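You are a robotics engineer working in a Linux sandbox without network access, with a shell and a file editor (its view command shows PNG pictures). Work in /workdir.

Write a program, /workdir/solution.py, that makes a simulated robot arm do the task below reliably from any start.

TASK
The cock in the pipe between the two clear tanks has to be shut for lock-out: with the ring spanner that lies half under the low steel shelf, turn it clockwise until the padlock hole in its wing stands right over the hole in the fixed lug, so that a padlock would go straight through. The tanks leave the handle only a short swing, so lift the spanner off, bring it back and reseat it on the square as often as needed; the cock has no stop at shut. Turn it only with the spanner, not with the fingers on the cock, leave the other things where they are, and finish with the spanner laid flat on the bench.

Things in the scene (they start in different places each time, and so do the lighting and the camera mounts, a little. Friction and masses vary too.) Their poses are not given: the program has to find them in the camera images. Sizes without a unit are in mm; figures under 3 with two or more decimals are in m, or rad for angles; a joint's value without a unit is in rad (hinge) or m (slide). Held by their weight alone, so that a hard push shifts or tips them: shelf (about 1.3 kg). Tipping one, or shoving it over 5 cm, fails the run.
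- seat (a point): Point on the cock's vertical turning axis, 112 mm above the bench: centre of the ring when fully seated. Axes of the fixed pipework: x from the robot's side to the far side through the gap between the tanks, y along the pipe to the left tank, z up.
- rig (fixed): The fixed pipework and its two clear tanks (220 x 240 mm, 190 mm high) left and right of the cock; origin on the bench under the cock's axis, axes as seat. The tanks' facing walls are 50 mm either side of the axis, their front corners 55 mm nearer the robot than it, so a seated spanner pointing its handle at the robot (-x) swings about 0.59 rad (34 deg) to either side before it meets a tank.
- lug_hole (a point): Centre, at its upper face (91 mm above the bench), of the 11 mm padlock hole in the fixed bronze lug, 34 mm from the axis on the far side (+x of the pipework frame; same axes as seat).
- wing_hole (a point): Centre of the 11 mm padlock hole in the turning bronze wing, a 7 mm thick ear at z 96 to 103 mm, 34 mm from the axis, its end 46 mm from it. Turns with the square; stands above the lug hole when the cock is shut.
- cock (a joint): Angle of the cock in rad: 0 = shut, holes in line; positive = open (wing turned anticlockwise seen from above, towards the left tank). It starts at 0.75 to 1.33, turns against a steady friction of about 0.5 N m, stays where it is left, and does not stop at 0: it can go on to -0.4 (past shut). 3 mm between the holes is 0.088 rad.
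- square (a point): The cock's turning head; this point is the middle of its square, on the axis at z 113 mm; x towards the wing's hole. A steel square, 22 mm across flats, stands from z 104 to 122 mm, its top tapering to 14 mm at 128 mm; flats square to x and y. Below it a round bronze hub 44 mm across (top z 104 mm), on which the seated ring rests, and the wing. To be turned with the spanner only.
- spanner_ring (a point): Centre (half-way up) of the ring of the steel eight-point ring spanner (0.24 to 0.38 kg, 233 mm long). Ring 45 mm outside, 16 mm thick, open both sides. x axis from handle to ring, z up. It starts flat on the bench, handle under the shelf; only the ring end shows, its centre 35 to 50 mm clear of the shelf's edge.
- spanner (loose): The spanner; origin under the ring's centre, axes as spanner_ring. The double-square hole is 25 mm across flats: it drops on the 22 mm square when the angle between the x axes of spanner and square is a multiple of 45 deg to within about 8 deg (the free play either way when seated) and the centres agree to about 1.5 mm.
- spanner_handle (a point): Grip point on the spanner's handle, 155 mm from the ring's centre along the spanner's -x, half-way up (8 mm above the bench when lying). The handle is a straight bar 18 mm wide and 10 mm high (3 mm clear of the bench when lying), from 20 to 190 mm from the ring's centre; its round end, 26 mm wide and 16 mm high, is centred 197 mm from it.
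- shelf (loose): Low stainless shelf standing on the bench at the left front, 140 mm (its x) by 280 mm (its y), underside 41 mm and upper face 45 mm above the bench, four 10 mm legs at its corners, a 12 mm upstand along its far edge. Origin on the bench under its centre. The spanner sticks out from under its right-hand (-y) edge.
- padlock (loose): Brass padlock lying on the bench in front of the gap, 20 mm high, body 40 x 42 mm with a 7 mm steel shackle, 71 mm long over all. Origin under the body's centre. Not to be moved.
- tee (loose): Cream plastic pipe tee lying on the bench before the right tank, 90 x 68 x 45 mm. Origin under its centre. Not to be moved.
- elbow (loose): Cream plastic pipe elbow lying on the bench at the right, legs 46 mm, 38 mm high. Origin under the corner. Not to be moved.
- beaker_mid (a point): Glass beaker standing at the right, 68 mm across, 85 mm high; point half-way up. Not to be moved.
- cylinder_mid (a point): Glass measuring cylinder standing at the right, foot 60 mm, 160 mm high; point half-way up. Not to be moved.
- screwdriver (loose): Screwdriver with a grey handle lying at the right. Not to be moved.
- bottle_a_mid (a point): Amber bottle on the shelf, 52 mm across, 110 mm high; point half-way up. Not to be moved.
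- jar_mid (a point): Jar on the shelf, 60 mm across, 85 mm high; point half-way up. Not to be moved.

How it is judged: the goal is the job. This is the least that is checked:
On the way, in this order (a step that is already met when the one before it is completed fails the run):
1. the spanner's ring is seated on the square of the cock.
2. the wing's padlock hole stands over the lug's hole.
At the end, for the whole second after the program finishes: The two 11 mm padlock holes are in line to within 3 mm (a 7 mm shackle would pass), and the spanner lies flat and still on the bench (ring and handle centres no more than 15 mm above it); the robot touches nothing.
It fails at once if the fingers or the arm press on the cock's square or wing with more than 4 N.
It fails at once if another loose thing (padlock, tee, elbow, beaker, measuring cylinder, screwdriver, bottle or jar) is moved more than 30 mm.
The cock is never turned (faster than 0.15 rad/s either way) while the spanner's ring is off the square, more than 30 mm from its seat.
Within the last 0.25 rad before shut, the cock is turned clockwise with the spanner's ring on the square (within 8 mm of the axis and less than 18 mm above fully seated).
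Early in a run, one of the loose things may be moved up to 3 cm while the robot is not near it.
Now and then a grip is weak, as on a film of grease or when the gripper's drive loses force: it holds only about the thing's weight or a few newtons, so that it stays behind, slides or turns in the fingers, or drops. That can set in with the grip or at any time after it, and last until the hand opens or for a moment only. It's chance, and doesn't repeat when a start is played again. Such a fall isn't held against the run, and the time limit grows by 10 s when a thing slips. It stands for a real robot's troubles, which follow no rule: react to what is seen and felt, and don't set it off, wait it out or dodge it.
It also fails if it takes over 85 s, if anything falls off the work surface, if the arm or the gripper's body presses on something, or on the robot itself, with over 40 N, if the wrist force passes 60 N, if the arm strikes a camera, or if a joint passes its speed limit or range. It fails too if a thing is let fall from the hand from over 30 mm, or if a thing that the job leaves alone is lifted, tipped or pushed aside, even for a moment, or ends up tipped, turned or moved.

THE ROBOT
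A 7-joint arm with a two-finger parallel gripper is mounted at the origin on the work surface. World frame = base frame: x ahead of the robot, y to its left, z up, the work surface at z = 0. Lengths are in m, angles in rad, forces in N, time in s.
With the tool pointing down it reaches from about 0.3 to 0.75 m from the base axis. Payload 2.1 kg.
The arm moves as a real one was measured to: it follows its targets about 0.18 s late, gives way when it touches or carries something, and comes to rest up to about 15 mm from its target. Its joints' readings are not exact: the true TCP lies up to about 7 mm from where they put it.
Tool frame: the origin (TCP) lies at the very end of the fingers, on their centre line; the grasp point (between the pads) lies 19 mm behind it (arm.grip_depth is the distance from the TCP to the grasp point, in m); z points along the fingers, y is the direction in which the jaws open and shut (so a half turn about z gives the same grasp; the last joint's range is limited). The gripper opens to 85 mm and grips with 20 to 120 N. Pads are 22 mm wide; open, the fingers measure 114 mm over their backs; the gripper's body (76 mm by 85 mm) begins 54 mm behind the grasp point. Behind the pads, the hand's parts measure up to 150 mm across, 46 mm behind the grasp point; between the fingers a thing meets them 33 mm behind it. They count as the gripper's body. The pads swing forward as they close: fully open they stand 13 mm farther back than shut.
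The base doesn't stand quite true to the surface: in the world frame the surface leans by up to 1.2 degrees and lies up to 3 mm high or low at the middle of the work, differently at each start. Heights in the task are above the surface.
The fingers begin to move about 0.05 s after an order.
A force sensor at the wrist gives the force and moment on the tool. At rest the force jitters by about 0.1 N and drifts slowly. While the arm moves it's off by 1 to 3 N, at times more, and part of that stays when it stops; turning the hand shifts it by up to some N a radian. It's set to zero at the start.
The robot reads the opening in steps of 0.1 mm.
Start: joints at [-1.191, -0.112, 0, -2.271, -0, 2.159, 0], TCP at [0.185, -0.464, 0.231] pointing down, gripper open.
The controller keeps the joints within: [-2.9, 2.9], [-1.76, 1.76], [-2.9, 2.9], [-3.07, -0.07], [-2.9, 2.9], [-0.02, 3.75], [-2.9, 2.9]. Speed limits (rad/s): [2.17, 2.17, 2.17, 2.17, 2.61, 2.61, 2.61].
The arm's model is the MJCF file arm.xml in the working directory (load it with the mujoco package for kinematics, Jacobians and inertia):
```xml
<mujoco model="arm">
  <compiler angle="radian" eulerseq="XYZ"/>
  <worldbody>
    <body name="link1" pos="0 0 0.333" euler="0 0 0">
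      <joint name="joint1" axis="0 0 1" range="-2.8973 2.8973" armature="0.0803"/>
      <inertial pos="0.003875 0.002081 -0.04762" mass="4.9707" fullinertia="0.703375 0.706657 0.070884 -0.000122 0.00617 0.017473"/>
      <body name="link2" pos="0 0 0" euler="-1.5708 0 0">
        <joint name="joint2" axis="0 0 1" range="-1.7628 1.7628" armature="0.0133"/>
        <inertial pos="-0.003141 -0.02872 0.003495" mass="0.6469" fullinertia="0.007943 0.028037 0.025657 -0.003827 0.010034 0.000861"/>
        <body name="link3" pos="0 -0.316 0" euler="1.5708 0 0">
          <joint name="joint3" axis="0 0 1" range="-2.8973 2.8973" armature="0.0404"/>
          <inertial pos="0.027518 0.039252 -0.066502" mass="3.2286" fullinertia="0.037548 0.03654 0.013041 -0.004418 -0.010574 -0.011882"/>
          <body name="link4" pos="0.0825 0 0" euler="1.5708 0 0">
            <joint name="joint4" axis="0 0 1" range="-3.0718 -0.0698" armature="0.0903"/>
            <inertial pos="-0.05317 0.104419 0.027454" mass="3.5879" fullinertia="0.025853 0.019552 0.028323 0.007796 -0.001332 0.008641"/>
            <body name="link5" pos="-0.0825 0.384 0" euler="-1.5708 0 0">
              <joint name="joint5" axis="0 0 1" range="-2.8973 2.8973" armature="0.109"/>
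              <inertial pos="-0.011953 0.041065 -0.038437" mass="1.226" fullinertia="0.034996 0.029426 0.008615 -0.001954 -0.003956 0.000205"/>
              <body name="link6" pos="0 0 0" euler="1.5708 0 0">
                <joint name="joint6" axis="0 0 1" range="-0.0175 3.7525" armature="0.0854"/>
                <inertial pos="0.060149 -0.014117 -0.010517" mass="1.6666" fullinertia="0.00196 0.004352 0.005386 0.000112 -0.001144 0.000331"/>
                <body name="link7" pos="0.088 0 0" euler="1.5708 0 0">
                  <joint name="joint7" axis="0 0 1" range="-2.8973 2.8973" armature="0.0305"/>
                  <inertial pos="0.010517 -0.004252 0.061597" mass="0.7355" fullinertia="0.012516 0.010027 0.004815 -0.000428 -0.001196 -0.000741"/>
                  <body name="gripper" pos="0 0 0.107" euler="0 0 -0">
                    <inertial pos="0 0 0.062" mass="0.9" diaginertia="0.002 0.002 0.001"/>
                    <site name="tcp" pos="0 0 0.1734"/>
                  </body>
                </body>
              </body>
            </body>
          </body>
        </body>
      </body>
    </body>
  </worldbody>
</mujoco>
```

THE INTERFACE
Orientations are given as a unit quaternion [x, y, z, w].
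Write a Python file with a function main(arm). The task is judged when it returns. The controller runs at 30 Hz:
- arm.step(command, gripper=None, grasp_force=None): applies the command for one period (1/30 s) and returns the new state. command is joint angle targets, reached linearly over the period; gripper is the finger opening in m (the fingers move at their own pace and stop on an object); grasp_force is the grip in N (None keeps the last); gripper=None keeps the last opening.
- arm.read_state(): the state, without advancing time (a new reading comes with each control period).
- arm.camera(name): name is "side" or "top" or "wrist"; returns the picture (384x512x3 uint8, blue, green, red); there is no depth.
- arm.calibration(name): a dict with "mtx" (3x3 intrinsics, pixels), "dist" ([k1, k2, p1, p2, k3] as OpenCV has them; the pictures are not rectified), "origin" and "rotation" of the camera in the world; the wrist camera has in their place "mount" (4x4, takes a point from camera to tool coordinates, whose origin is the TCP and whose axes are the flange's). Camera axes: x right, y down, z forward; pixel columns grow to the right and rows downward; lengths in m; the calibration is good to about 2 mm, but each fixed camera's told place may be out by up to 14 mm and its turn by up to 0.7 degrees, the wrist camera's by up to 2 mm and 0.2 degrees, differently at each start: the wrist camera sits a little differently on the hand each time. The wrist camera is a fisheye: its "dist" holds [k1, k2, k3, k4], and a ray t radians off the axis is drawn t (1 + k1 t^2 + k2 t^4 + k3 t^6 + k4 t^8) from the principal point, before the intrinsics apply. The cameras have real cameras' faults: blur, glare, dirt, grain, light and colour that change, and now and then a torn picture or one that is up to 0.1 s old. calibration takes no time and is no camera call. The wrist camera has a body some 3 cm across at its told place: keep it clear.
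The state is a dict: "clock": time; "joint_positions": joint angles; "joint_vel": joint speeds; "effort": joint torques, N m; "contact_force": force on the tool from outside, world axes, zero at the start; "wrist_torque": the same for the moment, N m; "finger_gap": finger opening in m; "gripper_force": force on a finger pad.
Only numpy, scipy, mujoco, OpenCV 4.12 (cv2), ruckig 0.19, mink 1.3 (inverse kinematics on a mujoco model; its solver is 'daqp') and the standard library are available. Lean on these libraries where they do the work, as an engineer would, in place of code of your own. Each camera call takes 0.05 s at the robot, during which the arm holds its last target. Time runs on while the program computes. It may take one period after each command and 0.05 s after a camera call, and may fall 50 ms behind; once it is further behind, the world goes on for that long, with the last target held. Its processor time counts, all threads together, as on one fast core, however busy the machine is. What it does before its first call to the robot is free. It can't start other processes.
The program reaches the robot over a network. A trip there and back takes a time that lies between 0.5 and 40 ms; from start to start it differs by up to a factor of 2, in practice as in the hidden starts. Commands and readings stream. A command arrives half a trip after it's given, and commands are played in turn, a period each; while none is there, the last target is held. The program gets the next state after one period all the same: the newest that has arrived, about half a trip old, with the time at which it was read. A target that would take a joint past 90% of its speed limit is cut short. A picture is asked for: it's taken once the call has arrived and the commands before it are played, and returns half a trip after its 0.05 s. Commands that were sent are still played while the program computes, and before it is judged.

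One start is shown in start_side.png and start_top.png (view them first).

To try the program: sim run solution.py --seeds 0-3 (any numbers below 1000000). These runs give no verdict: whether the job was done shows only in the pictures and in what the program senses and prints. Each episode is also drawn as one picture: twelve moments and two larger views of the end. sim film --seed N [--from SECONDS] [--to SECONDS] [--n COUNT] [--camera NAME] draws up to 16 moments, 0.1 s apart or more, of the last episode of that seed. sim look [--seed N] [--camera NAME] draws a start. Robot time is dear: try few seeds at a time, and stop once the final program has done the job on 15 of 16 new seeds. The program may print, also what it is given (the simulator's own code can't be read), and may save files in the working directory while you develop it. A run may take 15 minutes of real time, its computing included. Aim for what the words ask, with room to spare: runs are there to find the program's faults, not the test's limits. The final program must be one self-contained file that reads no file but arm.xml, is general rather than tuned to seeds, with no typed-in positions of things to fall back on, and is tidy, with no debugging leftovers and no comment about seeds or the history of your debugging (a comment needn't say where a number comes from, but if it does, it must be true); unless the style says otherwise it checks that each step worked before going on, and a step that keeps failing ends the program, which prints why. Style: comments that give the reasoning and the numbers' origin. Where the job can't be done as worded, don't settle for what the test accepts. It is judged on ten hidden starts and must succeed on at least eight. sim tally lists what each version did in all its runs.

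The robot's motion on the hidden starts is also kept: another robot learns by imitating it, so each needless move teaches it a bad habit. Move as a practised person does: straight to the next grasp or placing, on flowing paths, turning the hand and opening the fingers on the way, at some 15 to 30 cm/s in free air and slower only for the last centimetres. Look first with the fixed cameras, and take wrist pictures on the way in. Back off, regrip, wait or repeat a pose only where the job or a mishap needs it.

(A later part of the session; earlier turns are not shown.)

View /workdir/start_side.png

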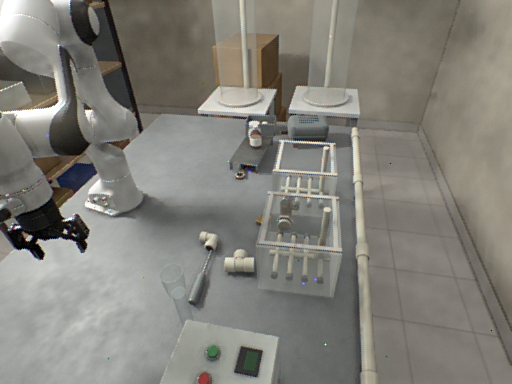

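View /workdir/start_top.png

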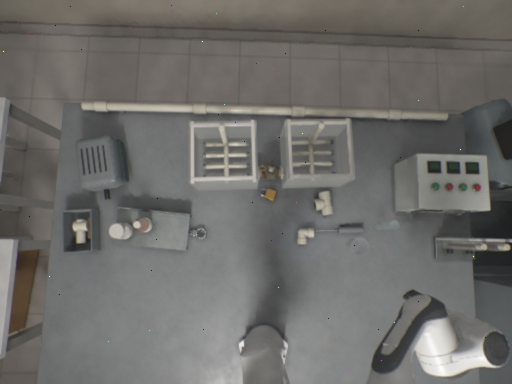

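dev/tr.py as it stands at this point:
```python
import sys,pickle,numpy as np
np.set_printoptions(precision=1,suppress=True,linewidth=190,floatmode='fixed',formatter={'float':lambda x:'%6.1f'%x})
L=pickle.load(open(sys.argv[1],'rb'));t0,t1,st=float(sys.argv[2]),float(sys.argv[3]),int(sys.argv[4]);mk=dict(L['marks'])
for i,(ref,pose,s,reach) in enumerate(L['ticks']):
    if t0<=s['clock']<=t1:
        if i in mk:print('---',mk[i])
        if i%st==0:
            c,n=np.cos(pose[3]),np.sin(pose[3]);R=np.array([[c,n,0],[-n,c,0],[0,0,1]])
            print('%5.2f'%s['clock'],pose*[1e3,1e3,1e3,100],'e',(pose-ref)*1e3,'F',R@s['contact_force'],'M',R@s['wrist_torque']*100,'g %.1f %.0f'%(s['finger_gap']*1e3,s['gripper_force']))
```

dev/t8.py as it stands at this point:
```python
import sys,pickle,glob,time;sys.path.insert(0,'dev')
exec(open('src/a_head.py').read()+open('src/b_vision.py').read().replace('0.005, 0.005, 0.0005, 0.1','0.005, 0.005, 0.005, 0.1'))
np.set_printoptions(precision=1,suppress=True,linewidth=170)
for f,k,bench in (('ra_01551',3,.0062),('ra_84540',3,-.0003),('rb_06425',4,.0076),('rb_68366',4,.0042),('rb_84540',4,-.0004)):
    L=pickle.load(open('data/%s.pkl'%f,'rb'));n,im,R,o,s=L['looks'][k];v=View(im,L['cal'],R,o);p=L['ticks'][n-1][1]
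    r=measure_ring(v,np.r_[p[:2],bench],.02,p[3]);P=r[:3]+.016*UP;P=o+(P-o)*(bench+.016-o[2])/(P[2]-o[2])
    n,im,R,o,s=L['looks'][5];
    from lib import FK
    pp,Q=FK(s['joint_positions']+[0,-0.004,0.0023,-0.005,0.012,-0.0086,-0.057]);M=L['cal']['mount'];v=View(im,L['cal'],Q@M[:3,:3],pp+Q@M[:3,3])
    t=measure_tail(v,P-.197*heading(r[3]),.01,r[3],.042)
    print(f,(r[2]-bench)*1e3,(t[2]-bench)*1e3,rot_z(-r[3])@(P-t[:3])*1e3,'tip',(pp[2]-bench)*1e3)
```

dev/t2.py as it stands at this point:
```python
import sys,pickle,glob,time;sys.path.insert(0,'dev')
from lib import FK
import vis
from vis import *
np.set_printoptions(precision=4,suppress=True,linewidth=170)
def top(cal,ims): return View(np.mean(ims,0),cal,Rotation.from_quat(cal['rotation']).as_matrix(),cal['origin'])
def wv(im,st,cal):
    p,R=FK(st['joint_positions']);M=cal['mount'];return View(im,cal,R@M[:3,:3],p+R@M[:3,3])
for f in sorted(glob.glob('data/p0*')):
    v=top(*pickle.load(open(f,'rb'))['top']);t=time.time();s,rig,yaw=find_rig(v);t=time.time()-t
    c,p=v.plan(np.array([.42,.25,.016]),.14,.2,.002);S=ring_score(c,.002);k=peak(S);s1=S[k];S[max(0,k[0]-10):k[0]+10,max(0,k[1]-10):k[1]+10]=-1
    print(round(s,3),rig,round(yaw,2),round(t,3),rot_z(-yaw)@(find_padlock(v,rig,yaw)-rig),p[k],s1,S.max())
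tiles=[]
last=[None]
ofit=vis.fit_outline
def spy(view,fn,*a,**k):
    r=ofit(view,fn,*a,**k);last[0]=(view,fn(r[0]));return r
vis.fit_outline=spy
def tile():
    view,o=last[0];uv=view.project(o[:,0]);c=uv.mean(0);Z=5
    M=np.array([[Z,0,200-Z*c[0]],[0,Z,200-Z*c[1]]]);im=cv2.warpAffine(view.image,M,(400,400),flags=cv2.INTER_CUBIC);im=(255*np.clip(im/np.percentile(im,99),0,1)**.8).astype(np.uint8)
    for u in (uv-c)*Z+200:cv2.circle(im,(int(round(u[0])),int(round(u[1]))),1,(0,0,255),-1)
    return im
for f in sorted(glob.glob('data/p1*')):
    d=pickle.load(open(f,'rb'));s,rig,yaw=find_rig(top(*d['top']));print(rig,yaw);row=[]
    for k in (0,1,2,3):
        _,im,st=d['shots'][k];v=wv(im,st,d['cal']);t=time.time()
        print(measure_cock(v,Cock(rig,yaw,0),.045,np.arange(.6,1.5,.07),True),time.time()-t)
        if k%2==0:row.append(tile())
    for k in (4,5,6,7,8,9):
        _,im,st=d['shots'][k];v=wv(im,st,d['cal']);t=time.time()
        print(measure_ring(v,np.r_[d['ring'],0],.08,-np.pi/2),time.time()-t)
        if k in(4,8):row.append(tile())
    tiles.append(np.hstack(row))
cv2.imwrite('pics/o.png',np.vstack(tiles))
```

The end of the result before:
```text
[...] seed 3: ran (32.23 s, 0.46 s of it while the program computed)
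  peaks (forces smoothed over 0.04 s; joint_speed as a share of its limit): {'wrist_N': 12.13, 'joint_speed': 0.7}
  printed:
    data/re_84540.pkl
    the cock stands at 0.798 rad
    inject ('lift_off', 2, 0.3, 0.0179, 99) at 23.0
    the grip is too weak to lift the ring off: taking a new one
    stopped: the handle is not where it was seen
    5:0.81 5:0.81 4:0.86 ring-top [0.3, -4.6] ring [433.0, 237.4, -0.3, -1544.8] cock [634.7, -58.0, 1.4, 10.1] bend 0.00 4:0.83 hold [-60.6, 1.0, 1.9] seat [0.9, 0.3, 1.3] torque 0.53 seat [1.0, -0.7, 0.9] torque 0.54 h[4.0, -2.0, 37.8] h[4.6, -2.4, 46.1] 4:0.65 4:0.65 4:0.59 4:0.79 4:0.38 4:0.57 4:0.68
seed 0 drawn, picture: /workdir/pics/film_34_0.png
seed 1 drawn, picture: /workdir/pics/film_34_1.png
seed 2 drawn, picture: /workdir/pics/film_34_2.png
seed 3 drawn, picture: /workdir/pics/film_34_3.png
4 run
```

```bash
cd /workdir; cat > dev/sheet2.py <<'E'
import sys,pickle,numpy as np,cv2
T=[]
for a in sys.argv[1:]:
  f,t0,k=a.split(':');L=pickle.load(open('data/%s.pkl'%f,'rb'));last=0;row=[]
  for n,im,R,o,s in L['looks']:
    if s['clock']<float(t0) or s['clock']-last<.15:continue
    last=s['clock'];im=(255*np.clip(im/np.percentile(im,98),0,1)**.85).astype(np.uint8);cv2.putText(im,'%s %.1f'%(f,s['clock']),(5,375),0,.7,(0,255,255),2);row.append(im)
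  T+=(row+[row[0]*0]*9)[:int(k)]
cv2.imwrite('pics/o.png',np.vstack([np.hstack(T[i:i+4]) for i in range(0,len(T),4)]))
E
python dev/sheet2.py re_06425:17:4 re_34347:17.5:4 re_68366:22.5:4 re_84540:24:4; python dev/tr.py data/re_06425.pkl 17.6 20.2 3|cut -c1-150; python dev/tr.py data/re_34347.pkl 17.4 19.3 3|cut -c1-150;python dev/tr.py data/re_68366.pkl 19.6 27 5|cut -c1-150
```

View /workdir/pics/o.png

```text
17.68 [ 671.5  -52.4  111.8  -47.7] e [  -1.1   -0.2    1.8  -13.8] F [  -5.1   -3.8   -1.4] M [ -39.9   43.2   -7.5] g 17.9 4
--- leave_on_cock
17.84 [ 671.5  -52.3  111.8  -47.5] e [  -1.0   -0.1    1.5  -11.6] F [  -5.1   -2.9   -1.1] M [ -31.8   48.9  -10.2] g 17.9 4
17.94 [ 548.3   11.1  112.4  -47.5] e [  -0.2    1.3    0.7  -11.6] F [  -4.9   -3.1   -1.9] M [ -31.0   49.8   -8.9] g 17.9 4
18.04 [ 548.3   11.1  113.4  -47.5] e [  -0.3    1.3    2.7  -11.6] F [  -5.0   -3.3   -0.9] M [ -35.8   55.2   -9.0] g 17.9 4
18.14 [ 548.3   11.1  112.1  -47.5] e [  -0.2    1.3    4.2  -11.6] F [  -4.9   -3.4   -0.9] M [ -34.9   46.0  -10.3] g 17.9 4
18.24 [ 548.4   11.1  109.9  -47.5] e [  -0.2    1.3    4.8  -11.6] F [  -5.3   -3.4   -1.0] M [ -31.6   53.9   -6.9] g 17.9 5
18.34 [ 548.5   11.1  108.1  -47.5] e [  -0.0    1.3    5.8  -11.6] F [  -4.9   -3.3   -0.8] M [ -33.4   48.3   -7.2] g 17.9 5
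18.44 [ 548.6   11.1  106.1  -47.5] e [   0.1    1.3    6.6  -11.7] F [  -5.2   -3.1   -0.4] M [ -32.9   48.4   -7.9] g 17.9 6
18.54 [ 548.7   11.1  103.7  -47.5] e [   0.2    1.3    7.0  -11.7] F [  -5.1   -3.2   -0.2] M [ -34.4   47.4   -8.7] g 17.9 6
18.64 [ 548.8   11.1  101.0  -47.5] e [   0.3    1.3    7.1  -11.7] F [  -5.3   -3.4   -0.4] M [ -40.8   43.4   -8.1] g 17.9 7
18.74 [ 549.1   11.1   98.3  -47.5] e [   0.6    1.3    7.2  -11.7] F [  -4.8   -3.8    0.3] M [ -50.5   39.9   -9.1] g 17.9 7
18.84 [ 549.4   11.1   96.0  -47.5] e [   0.9    1.3    7.7  -11.7] F [  -4.9   -4.1    0.1] M [ -65.6   34.5   -9.2] g 17.9 7
18.94 [ 549.7   11.0   93.8  -47.5] e [   1.2    1.2    8.4  -11.9] F [  -4.3   -4.4    1.0] M [ -72.1   35.0   -9.4] g 17.9 7
19.04 [ 549.9   10.7   91.8  -47.6] e [   1.4    0.9    9.1  -12.4] F [  -4.5   -4.8    1.0] M [ -77.3   31.7   -7.8] g 17.9 7
19.14 [ 550.1   10.3   89.6  -47.6] e [   1.6    0.5    9.7  -13.0] F [  -4.5   -5.1    1.1] M [ -81.6   28.7   -5.1] g 17.9 6
19.24 [ 550.4    9.8   87.2  -47.7] e [   1.9    0.1    9.8  -13.7] F [  -4.7   -5.0    1.7] M [ -87.2   27.5   -4.2] g 17.9 5
19.34 [ 550.7    9.5   85.1  -47.7] e [   2.2   -0.2    7.7  -13.7] F [  -2.8   -2.7    0.1] M [ -23.1   -2.4    2.4] g 22.6 0
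19.44 [ 549.8    9.7   80.3  -47.0] e [   1.3   -0.1    2.9   -6.5] F [  -3.6   -2.3    0.0] M [ -11.9   10.4    3.5] g 37.4 0
19.54 [ 548.3   10.2   74.6  -46.7] e [  -0.2    0.4   -2.8   -3.7] F [  -3.0   -2.2   -0.2] M [  -6.2    6.3    2.5] g 40.0 0
19.64 [ 547.7   10.4   73.3  -46.7] e [  -0.8    0.6   -4.1   -3.3] F [  -3.1   -1.6    0.2] M [  -4.0    0.1    3.9] g 40.0 0
--- search
19.86 [ 549.5   10.4   77.7  -46.7] e [   1.0    0.7    0.3   -3.3] F [  -3.4   -2.4    0.5] M [  -8.9   10.3    3.2] g 44.7 0
19.96 [ 549.3   10.4   77.9  -46.7] e [   0.8    0.7    0.5   -3.3] F [  -3.6   -2.3    0.0] M [ -10.2   14.4    3.6] g 59.3 0
20.06 [ 549.0   10.4   77.8  -46.7] e [   0.5    0.7    0.2   -3.3] F [  -3.3   -2.3    0.2] M [ -10.4   11.2    2.6] g 64.0 0
20.16 [ 548.9   10.4   77.9  -46.7] e [   0.4    0.7   -2.6   -3.3] F [  -3.3   -2.2   -0.3] M [  -9.8   10.7    3.3] g 64.0 0
17.43 [ 665.2   70.8  108.4  -28.6] e [  -1.1    0.1    3.2  -11.8] F [  -1.0    2.2   -0.9] M [ -27.8   42.4   -1.5] g 13.9 121
--- lift_off
17.57 [ 665.3   70.9  108.5  -28.5] e [  -1.0    0.1    3.0  -10.6] F [  -1.0    2.7   -0.7] M [ -24.8   40.8   -4.1] g 13.9 121
17.68 [ 665.5   70.9  109.0  -28.5] e [  -0.8    0.1    0.7  -10.6] F [   0.5    3.6   -0.8] M [  -0.4    0.8    5.5] g 24.8 0
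17.77 [ 667.1   71.2  114.9  -28.5] e [   0.8    0.5   -1.9  -10.6] F [   0.5    3.4   -1.1] M [  -2.5    0.8    6.5] g 39.7 0
17.88 [ 668.4   71.5  126.6  -28.5] e [   2.1    0.7   -1.6  -10.6] F [   1.2    3.4   -0.1] M [  -4.4   -0.9    5.5] g 54.6 0
17.98 [ 668.9   71.6  140.2  -28.5] e [   2.6    0.9    1.6  -10.5] F [   0.8    3.6    0.7] M [  -1.7    0.1    6.2] g 60.0 0
18.07 [ 668.8   71.7  150.7  -28.5] e [   2.6    0.9    6.5  -10.5] F [   0.9    4.2    1.8] M [  -2.1    0.4    5.9] g 60.0 0
--- leave_on_cock
18.28 [ 668.2   71.5  154.0  -28.5] e [   2.0    0.8    9.4  -10.5] F [   0.8    3.3    0.3] M [  -5.0    2.6    5.6] g 54.1 0
18.38 [ 668.3   71.6  152.7  -28.5] e [   2.0    0.8   12.7  -10.5] F [   0.7    3.7    1.2] M [  -3.0    1.2    6.3] g 39.3 0
18.48 [ 669.0   71.7  146.4  -28.5] e [   2.7    0.9   15.3  -10.5] F [   0.6    3.5    1.1] M [  -1.8   -0.4    6.3] g 24.3 0
18.58 [ 669.3   71.7  135.7  -28.5] e [   3.0    1.0   14.6  -10.5] F [   0.5    3.6    0.0] M [  -3.2    0.2    6.4] g 9.2 0
--- lay_down_loose
18.68 [ 537.0  110.6  123.4  -28.5] e [   3.6    2.4   10.7  -10.6] F [   1.0    3.2    0.0] M [  -3.7   -0.3    5.9] g 0.0 0
--- search
18.78 [ 536.3  110.4  115.2  -28.3] e [   2.9    2.2    3.3   -8.5] F [   0.3    3.9   -0.7] M [  -0.6   -2.6    7.3] g 5.9 0
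18.88 [ 533.7  109.7  111.7  -28.0] e [   0.3    1.5   -0.2   -5.1] F [   0.8    3.4    0.0] M [  -3.7    2.0    6.5] g 20.8 0
18.98 [ 532.7  109.3  110.8  -27.9] e [  -0.7    1.1   -1.1   -4.7] F [   0.7    3.4    0.1] M [  -4.4   -1.3    6.8] g 35.7 0
19.08 [ 532.7  109.3  110.8  -27.9] e [  -0.6    1.1   -1.1   -4.8] F [   0.9    3.4    0.5] M [  -1.7   -2.2    5.0] g 50.6 0
19.18 [ 532.7  109.3  110.8  -27.9] e [  -0.6    1.1   -1.1   -4.8] F [   0.8    3.3    0.2] M [  -1.6   -1.6    5.9] g 63.6 0
19.28 [ 532.7  109.3  110.9  -27.9] e [  -0.6    1.1   -2.5   -4.8] F [   0.9    3.5   -0.4] M [  -2.1   -1.6    6.0] g 64.0 0
--- seat_ring
19.70 [ 650.5  -46.3  147.3   40.0] e [   0.6    0.9    0.8   -0.2] F [   0.1    1.9   -2.8] M [ -14.1   17.8   -0.6] g 13.9 120
19.87 [ 651.0  -46.4  145.6   40.0] e [   1.2    0.8    3.8   -0.2] F [   0.2    2.4   -2.5] M [ -11.5    1.5    0.2] g 17.9 3
20.03 [ 651.1  -46.5  142.3   40.0] e [   1.5    0.8    5.4   -0.4] F [  -1.0    2.0   -1.5] M [ -11.9   30.1   -1.0] g 17.9 2
20.20 [ 650.5  -46.4  138.9   40.0] e [   1.2    1.2    6.2   -0.4] F [  -1.2    2.1   -1.1] M [ -14.9   40.9   -2.2] g 17.9 2
20.37 [ 649.9  -46.5  134.7   39.9] e [   0.9    1.4    6.3   -0.7] F [  -1.6    1.9   -1.4] M [ -15.2   43.8   -1.8] g 17.9 2
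20.53 [ 649.5  -46.7  129.9   39.9] e [   0.9    1.5    5.9   -1.1] F [  -1.1    2.0   -1.6] M [ -10.4   39.5    1.4] g 17.9 2
20.70 [ 649.2  -46.7  125.0   39.9] e [   0.9    1.7    5.6   -1.2] F [  -0.8    2.3   -1.7] M [ -12.3   35.3    0.3] g 17.9 2
20.87 [ 649.1  -46.7  120.3   39.9] e [   1.0    1.9    5.6   -1.2] F [  -1.3    1.6   -1.6] M [ -10.8   32.7    0.2] g 17.9 2
21.03 [ 649.2  -46.8  115.9   39.9] e [   1.4    2.0    5.6   -1.4] F [  -0.6    2.4   -1.5] M [  -8.6   26.4    2.3] g 17.9 2
21.20 [ 649.5  -46.9  111.4   39.9] e [   1.7    2.0    5.7   -1.4] F [  -1.2    2.3   -1.5] M [  -7.1   27.7    1.5] g 17.9 2
21.37 [ 649.5  -46.9  107.1   39.9] e [   1.9    2.1    5.8   -1.5] F [  -1.0    2.3   -1.2] M [  -6.9   30.7    1.4] g 17.9 2
21.53 [ 649.5  -46.9  103.5   39.9] e [   2.1    2.2    6.3   -1.5] F [  -0.8    2.2   -1.0] M [  -6.5   28.7    1.5] g 17.9 2
21.70 [ 649.6  -46.9   99.7   39.9] e [   2.4    2.3    6.4   -1.5] F [  -0.8    2.1   -0.7] M [  -4.2   23.2    2.0] g 17.9 2
21.87 [ 649.8  -47.0   96.2   39.9] e [   2.7    2.3    6.6   -1.5] F [  -0.7    1.9   -0.9] M [  -2.8   23.7    3.7] g 17.9 3
--- sight_hold
--- stroke
22.15 [ 650.4  -47.1   90.7   39.9] e [   3.4    2.2    3.4   -0.6] F [  -0.4    2.5   -0.7] M [   0.8   14.3    4.3] g 17.9 3
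22.32 [ 650.4  -47.5   91.2   39.2] e [   3.2    1.7    2.8   29.4] F [   0.3    1.7   -1.4] M [  -8.4    0.0    4.3] g 17.9 3
22.48 [ 650.3  -48.8   93.3   31.4] e [   2.7    0.1    1.9   55.5] F [  -0.6    1.0   -1.8] M [ -32.6   29.9    9.1] g 17.9 4
22.65 [ 650.3  -51.2   97.7   19.6] e [   2.2   -2.7    2.9   54.7] F [  -2.0   -1.5   -0.8] M [-103.2   56.2   20.8] g 17.9 8
22.82 [ 649.9  -53.0  100.5    8.1] e [   1.3   -4.8    2.3   56.6] F [  -1.2   -1.8   -1.3] M [-108.5   50.1   26.1] g 17.9 11
22.98 [ 649.2  -52.8  101.5   -3.5] e [   0.1   -5.0   -0.0   56.8] F [  -2.0   -2.3   -2.4] M [-117.0   49.0   22.4] g 17.9 10
23.15 [ 648.5  -52.9  103.2  -15.3] e [  -1.0   -5.4   -1.7   52.5] F [  -1.3   -3.0   -1.8] M [-124.3   33.7   18.3] g 17.9 9
23.32 [ 648.0  -52.7  105.3  -25.3] e [  -1.8   -5.5   -1.6   20.4] F [  -0.5   -1.8   -2.1] M [-103.5   16.2   12.3] g 17.9 8
23.48 [ 647.9  -52.1  106.1  -27.8] e [  -1.9   -4.9   -0.9    2.0] F [   0.2   -1.7   -2.0] M [ -86.9   -7.8    9.8] g 17.9 7
23.65 [ 647.9  -52.1  106.1  -27.8] e [  -1.9   -4.9   -0.9   -1.1] F [   0.2   -1.7   -1.9] M [ -89.3   -5.8    9.4] g 17.9 7
23.82 [ 648.4  -51.1  106.3  -26.4] e [  -1.4   -3.9   -0.7  -30.9] F [  -1.7   -0.5   -1.2] M [ -51.9   45.9    3.6] g 17.9 6
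23.98 [ 649.2  -47.9  107.4  -20.2] e [  -0.6   -0.7    0.4  -28.5] F [  -2.1    0.4   -1.8] M [ -19.6   39.3   -4.5] g 17.9 3
24.15 [ 649.8  -47.1  107.9  -16.8] e [  -0.1    0.1    0.9   -7.8] F [  -2.6    0.4   -1.3] M [ -27.4   70.4   -7.2] g 17.9 3
--- leave_on_cock
24.38 [ 513.1  -24.0  108.3  -16.7] e [   0.1    1.2   -0.3   -7.5] F [  -1.2    0.7   -2.0] M [ -22.7   34.6   -8.1] g 17.9 3
24.54 [ 513.1  -23.9  109.1  -16.7] e [   0.0    1.2    3.3   -7.5] F [  -1.5    0.4   -0.7] M [ -24.5   39.6   -6.8] g 17.9 3
24.71 [ 513.0  -24.0  105.5  -16.7] e [  -0.0    1.2    4.4   -7.5] F [  -2.3    0.1   -1.1] M [ -27.3   43.5   -7.3] g 17.9 4
24.88 [ 513.1  -24.0  102.0  -16.7] e [   0.0    1.2    5.5   -7.5] F [  -1.8    0.7   -0.5] M [ -24.8   43.8   -5.8] g 17.9 4
25.04 [ 513.4  -24.0   98.2  -16.7] e [   0.4    1.1    6.4   -7.5] F [  -2.3    0.4   -0.1] M [ -42.1   45.0   -6.5] g 17.9 4
25.21 [ 513.9  -24.2   94.7  -16.8] e [   0.8    1.0    7.6   -7.8] F [  -2.2   -0.5    0.7] M [ -58.1   48.8   -4.9] g 17.9 4
25.38 [ 514.3  -24.8   91.3  -16.9] e [   1.2    0.4    8.8   -8.8] F [  -2.4   -0.8    1.3] M [ -66.1   47.9   -1.4] g 17.9 3
25.54 [ 515.0  -25.2   87.2  -16.8] e [   1.9   -0.0    6.0   -8.1] F [  -0.1    0.7    0.6] M [ -18.1   -9.7   -0.1] g 27.5 0
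25.71 [ 513.4  -25.0   78.9  -16.4] e [   0.3    0.1   -2.3   -4.4] F [  -0.3    1.2   -0.1] M [  -6.7   -2.8   -1.2] g 40.0 0
--- return_to_handle
25.93 [ 513.7  -24.8   79.6  -16.4] e [   0.5    0.5   -1.6   -4.0] F [   0.0    1.2    0.1] M [  -6.6   -3.1   -0.3] g 40.0 0
26.10 [ 515.1  -25.8   81.2  -16.3] e [  -2.8    4.2   -0.0   -2.9] F [  -0.9    1.6    0.4] M [  -1.0    7.3   -0.7] g 40.0 0
26.27 [ 521.3  -32.9   81.6  -16.2] e [  -2.4    3.0    0.6   -2.3] F [  -0.6    0.9   -0.2] M [  -8.3   -3.8   -0.9] g 40.0 0
26.43 [ 524.3  -36.7   78.9  -16.3] e [   0.1   -0.3    5.7   -3.1] F [  -0.5    1.0    1.0] M [ -10.4    5.6   -0.3] g 40.0 0
26.60 [ 525.0  -36.4   64.7  -16.3] e [   0.9    0.1    7.4   -2.4] F [  -0.3    1.5    0.2] M [  -5.0   -2.0   -1.0] g 40.0 0
26.77 [ 525.0  -36.4   48.5  -16.3] e [   0.8    0.0   -0.4   -2.4] F [  -0.2    1.1   -0.6] M [  -5.8   -0.3   -0.7] g 40.0 0
--- take_handle
26.93 [ 525.1  -36.4   46.8  -16.3] e [   0.9    0.0   -1.8   -2.4] F [  -0.5    1.3   -0.1] M [  -6.2    0.4   -0.3] g 39.5 0
```

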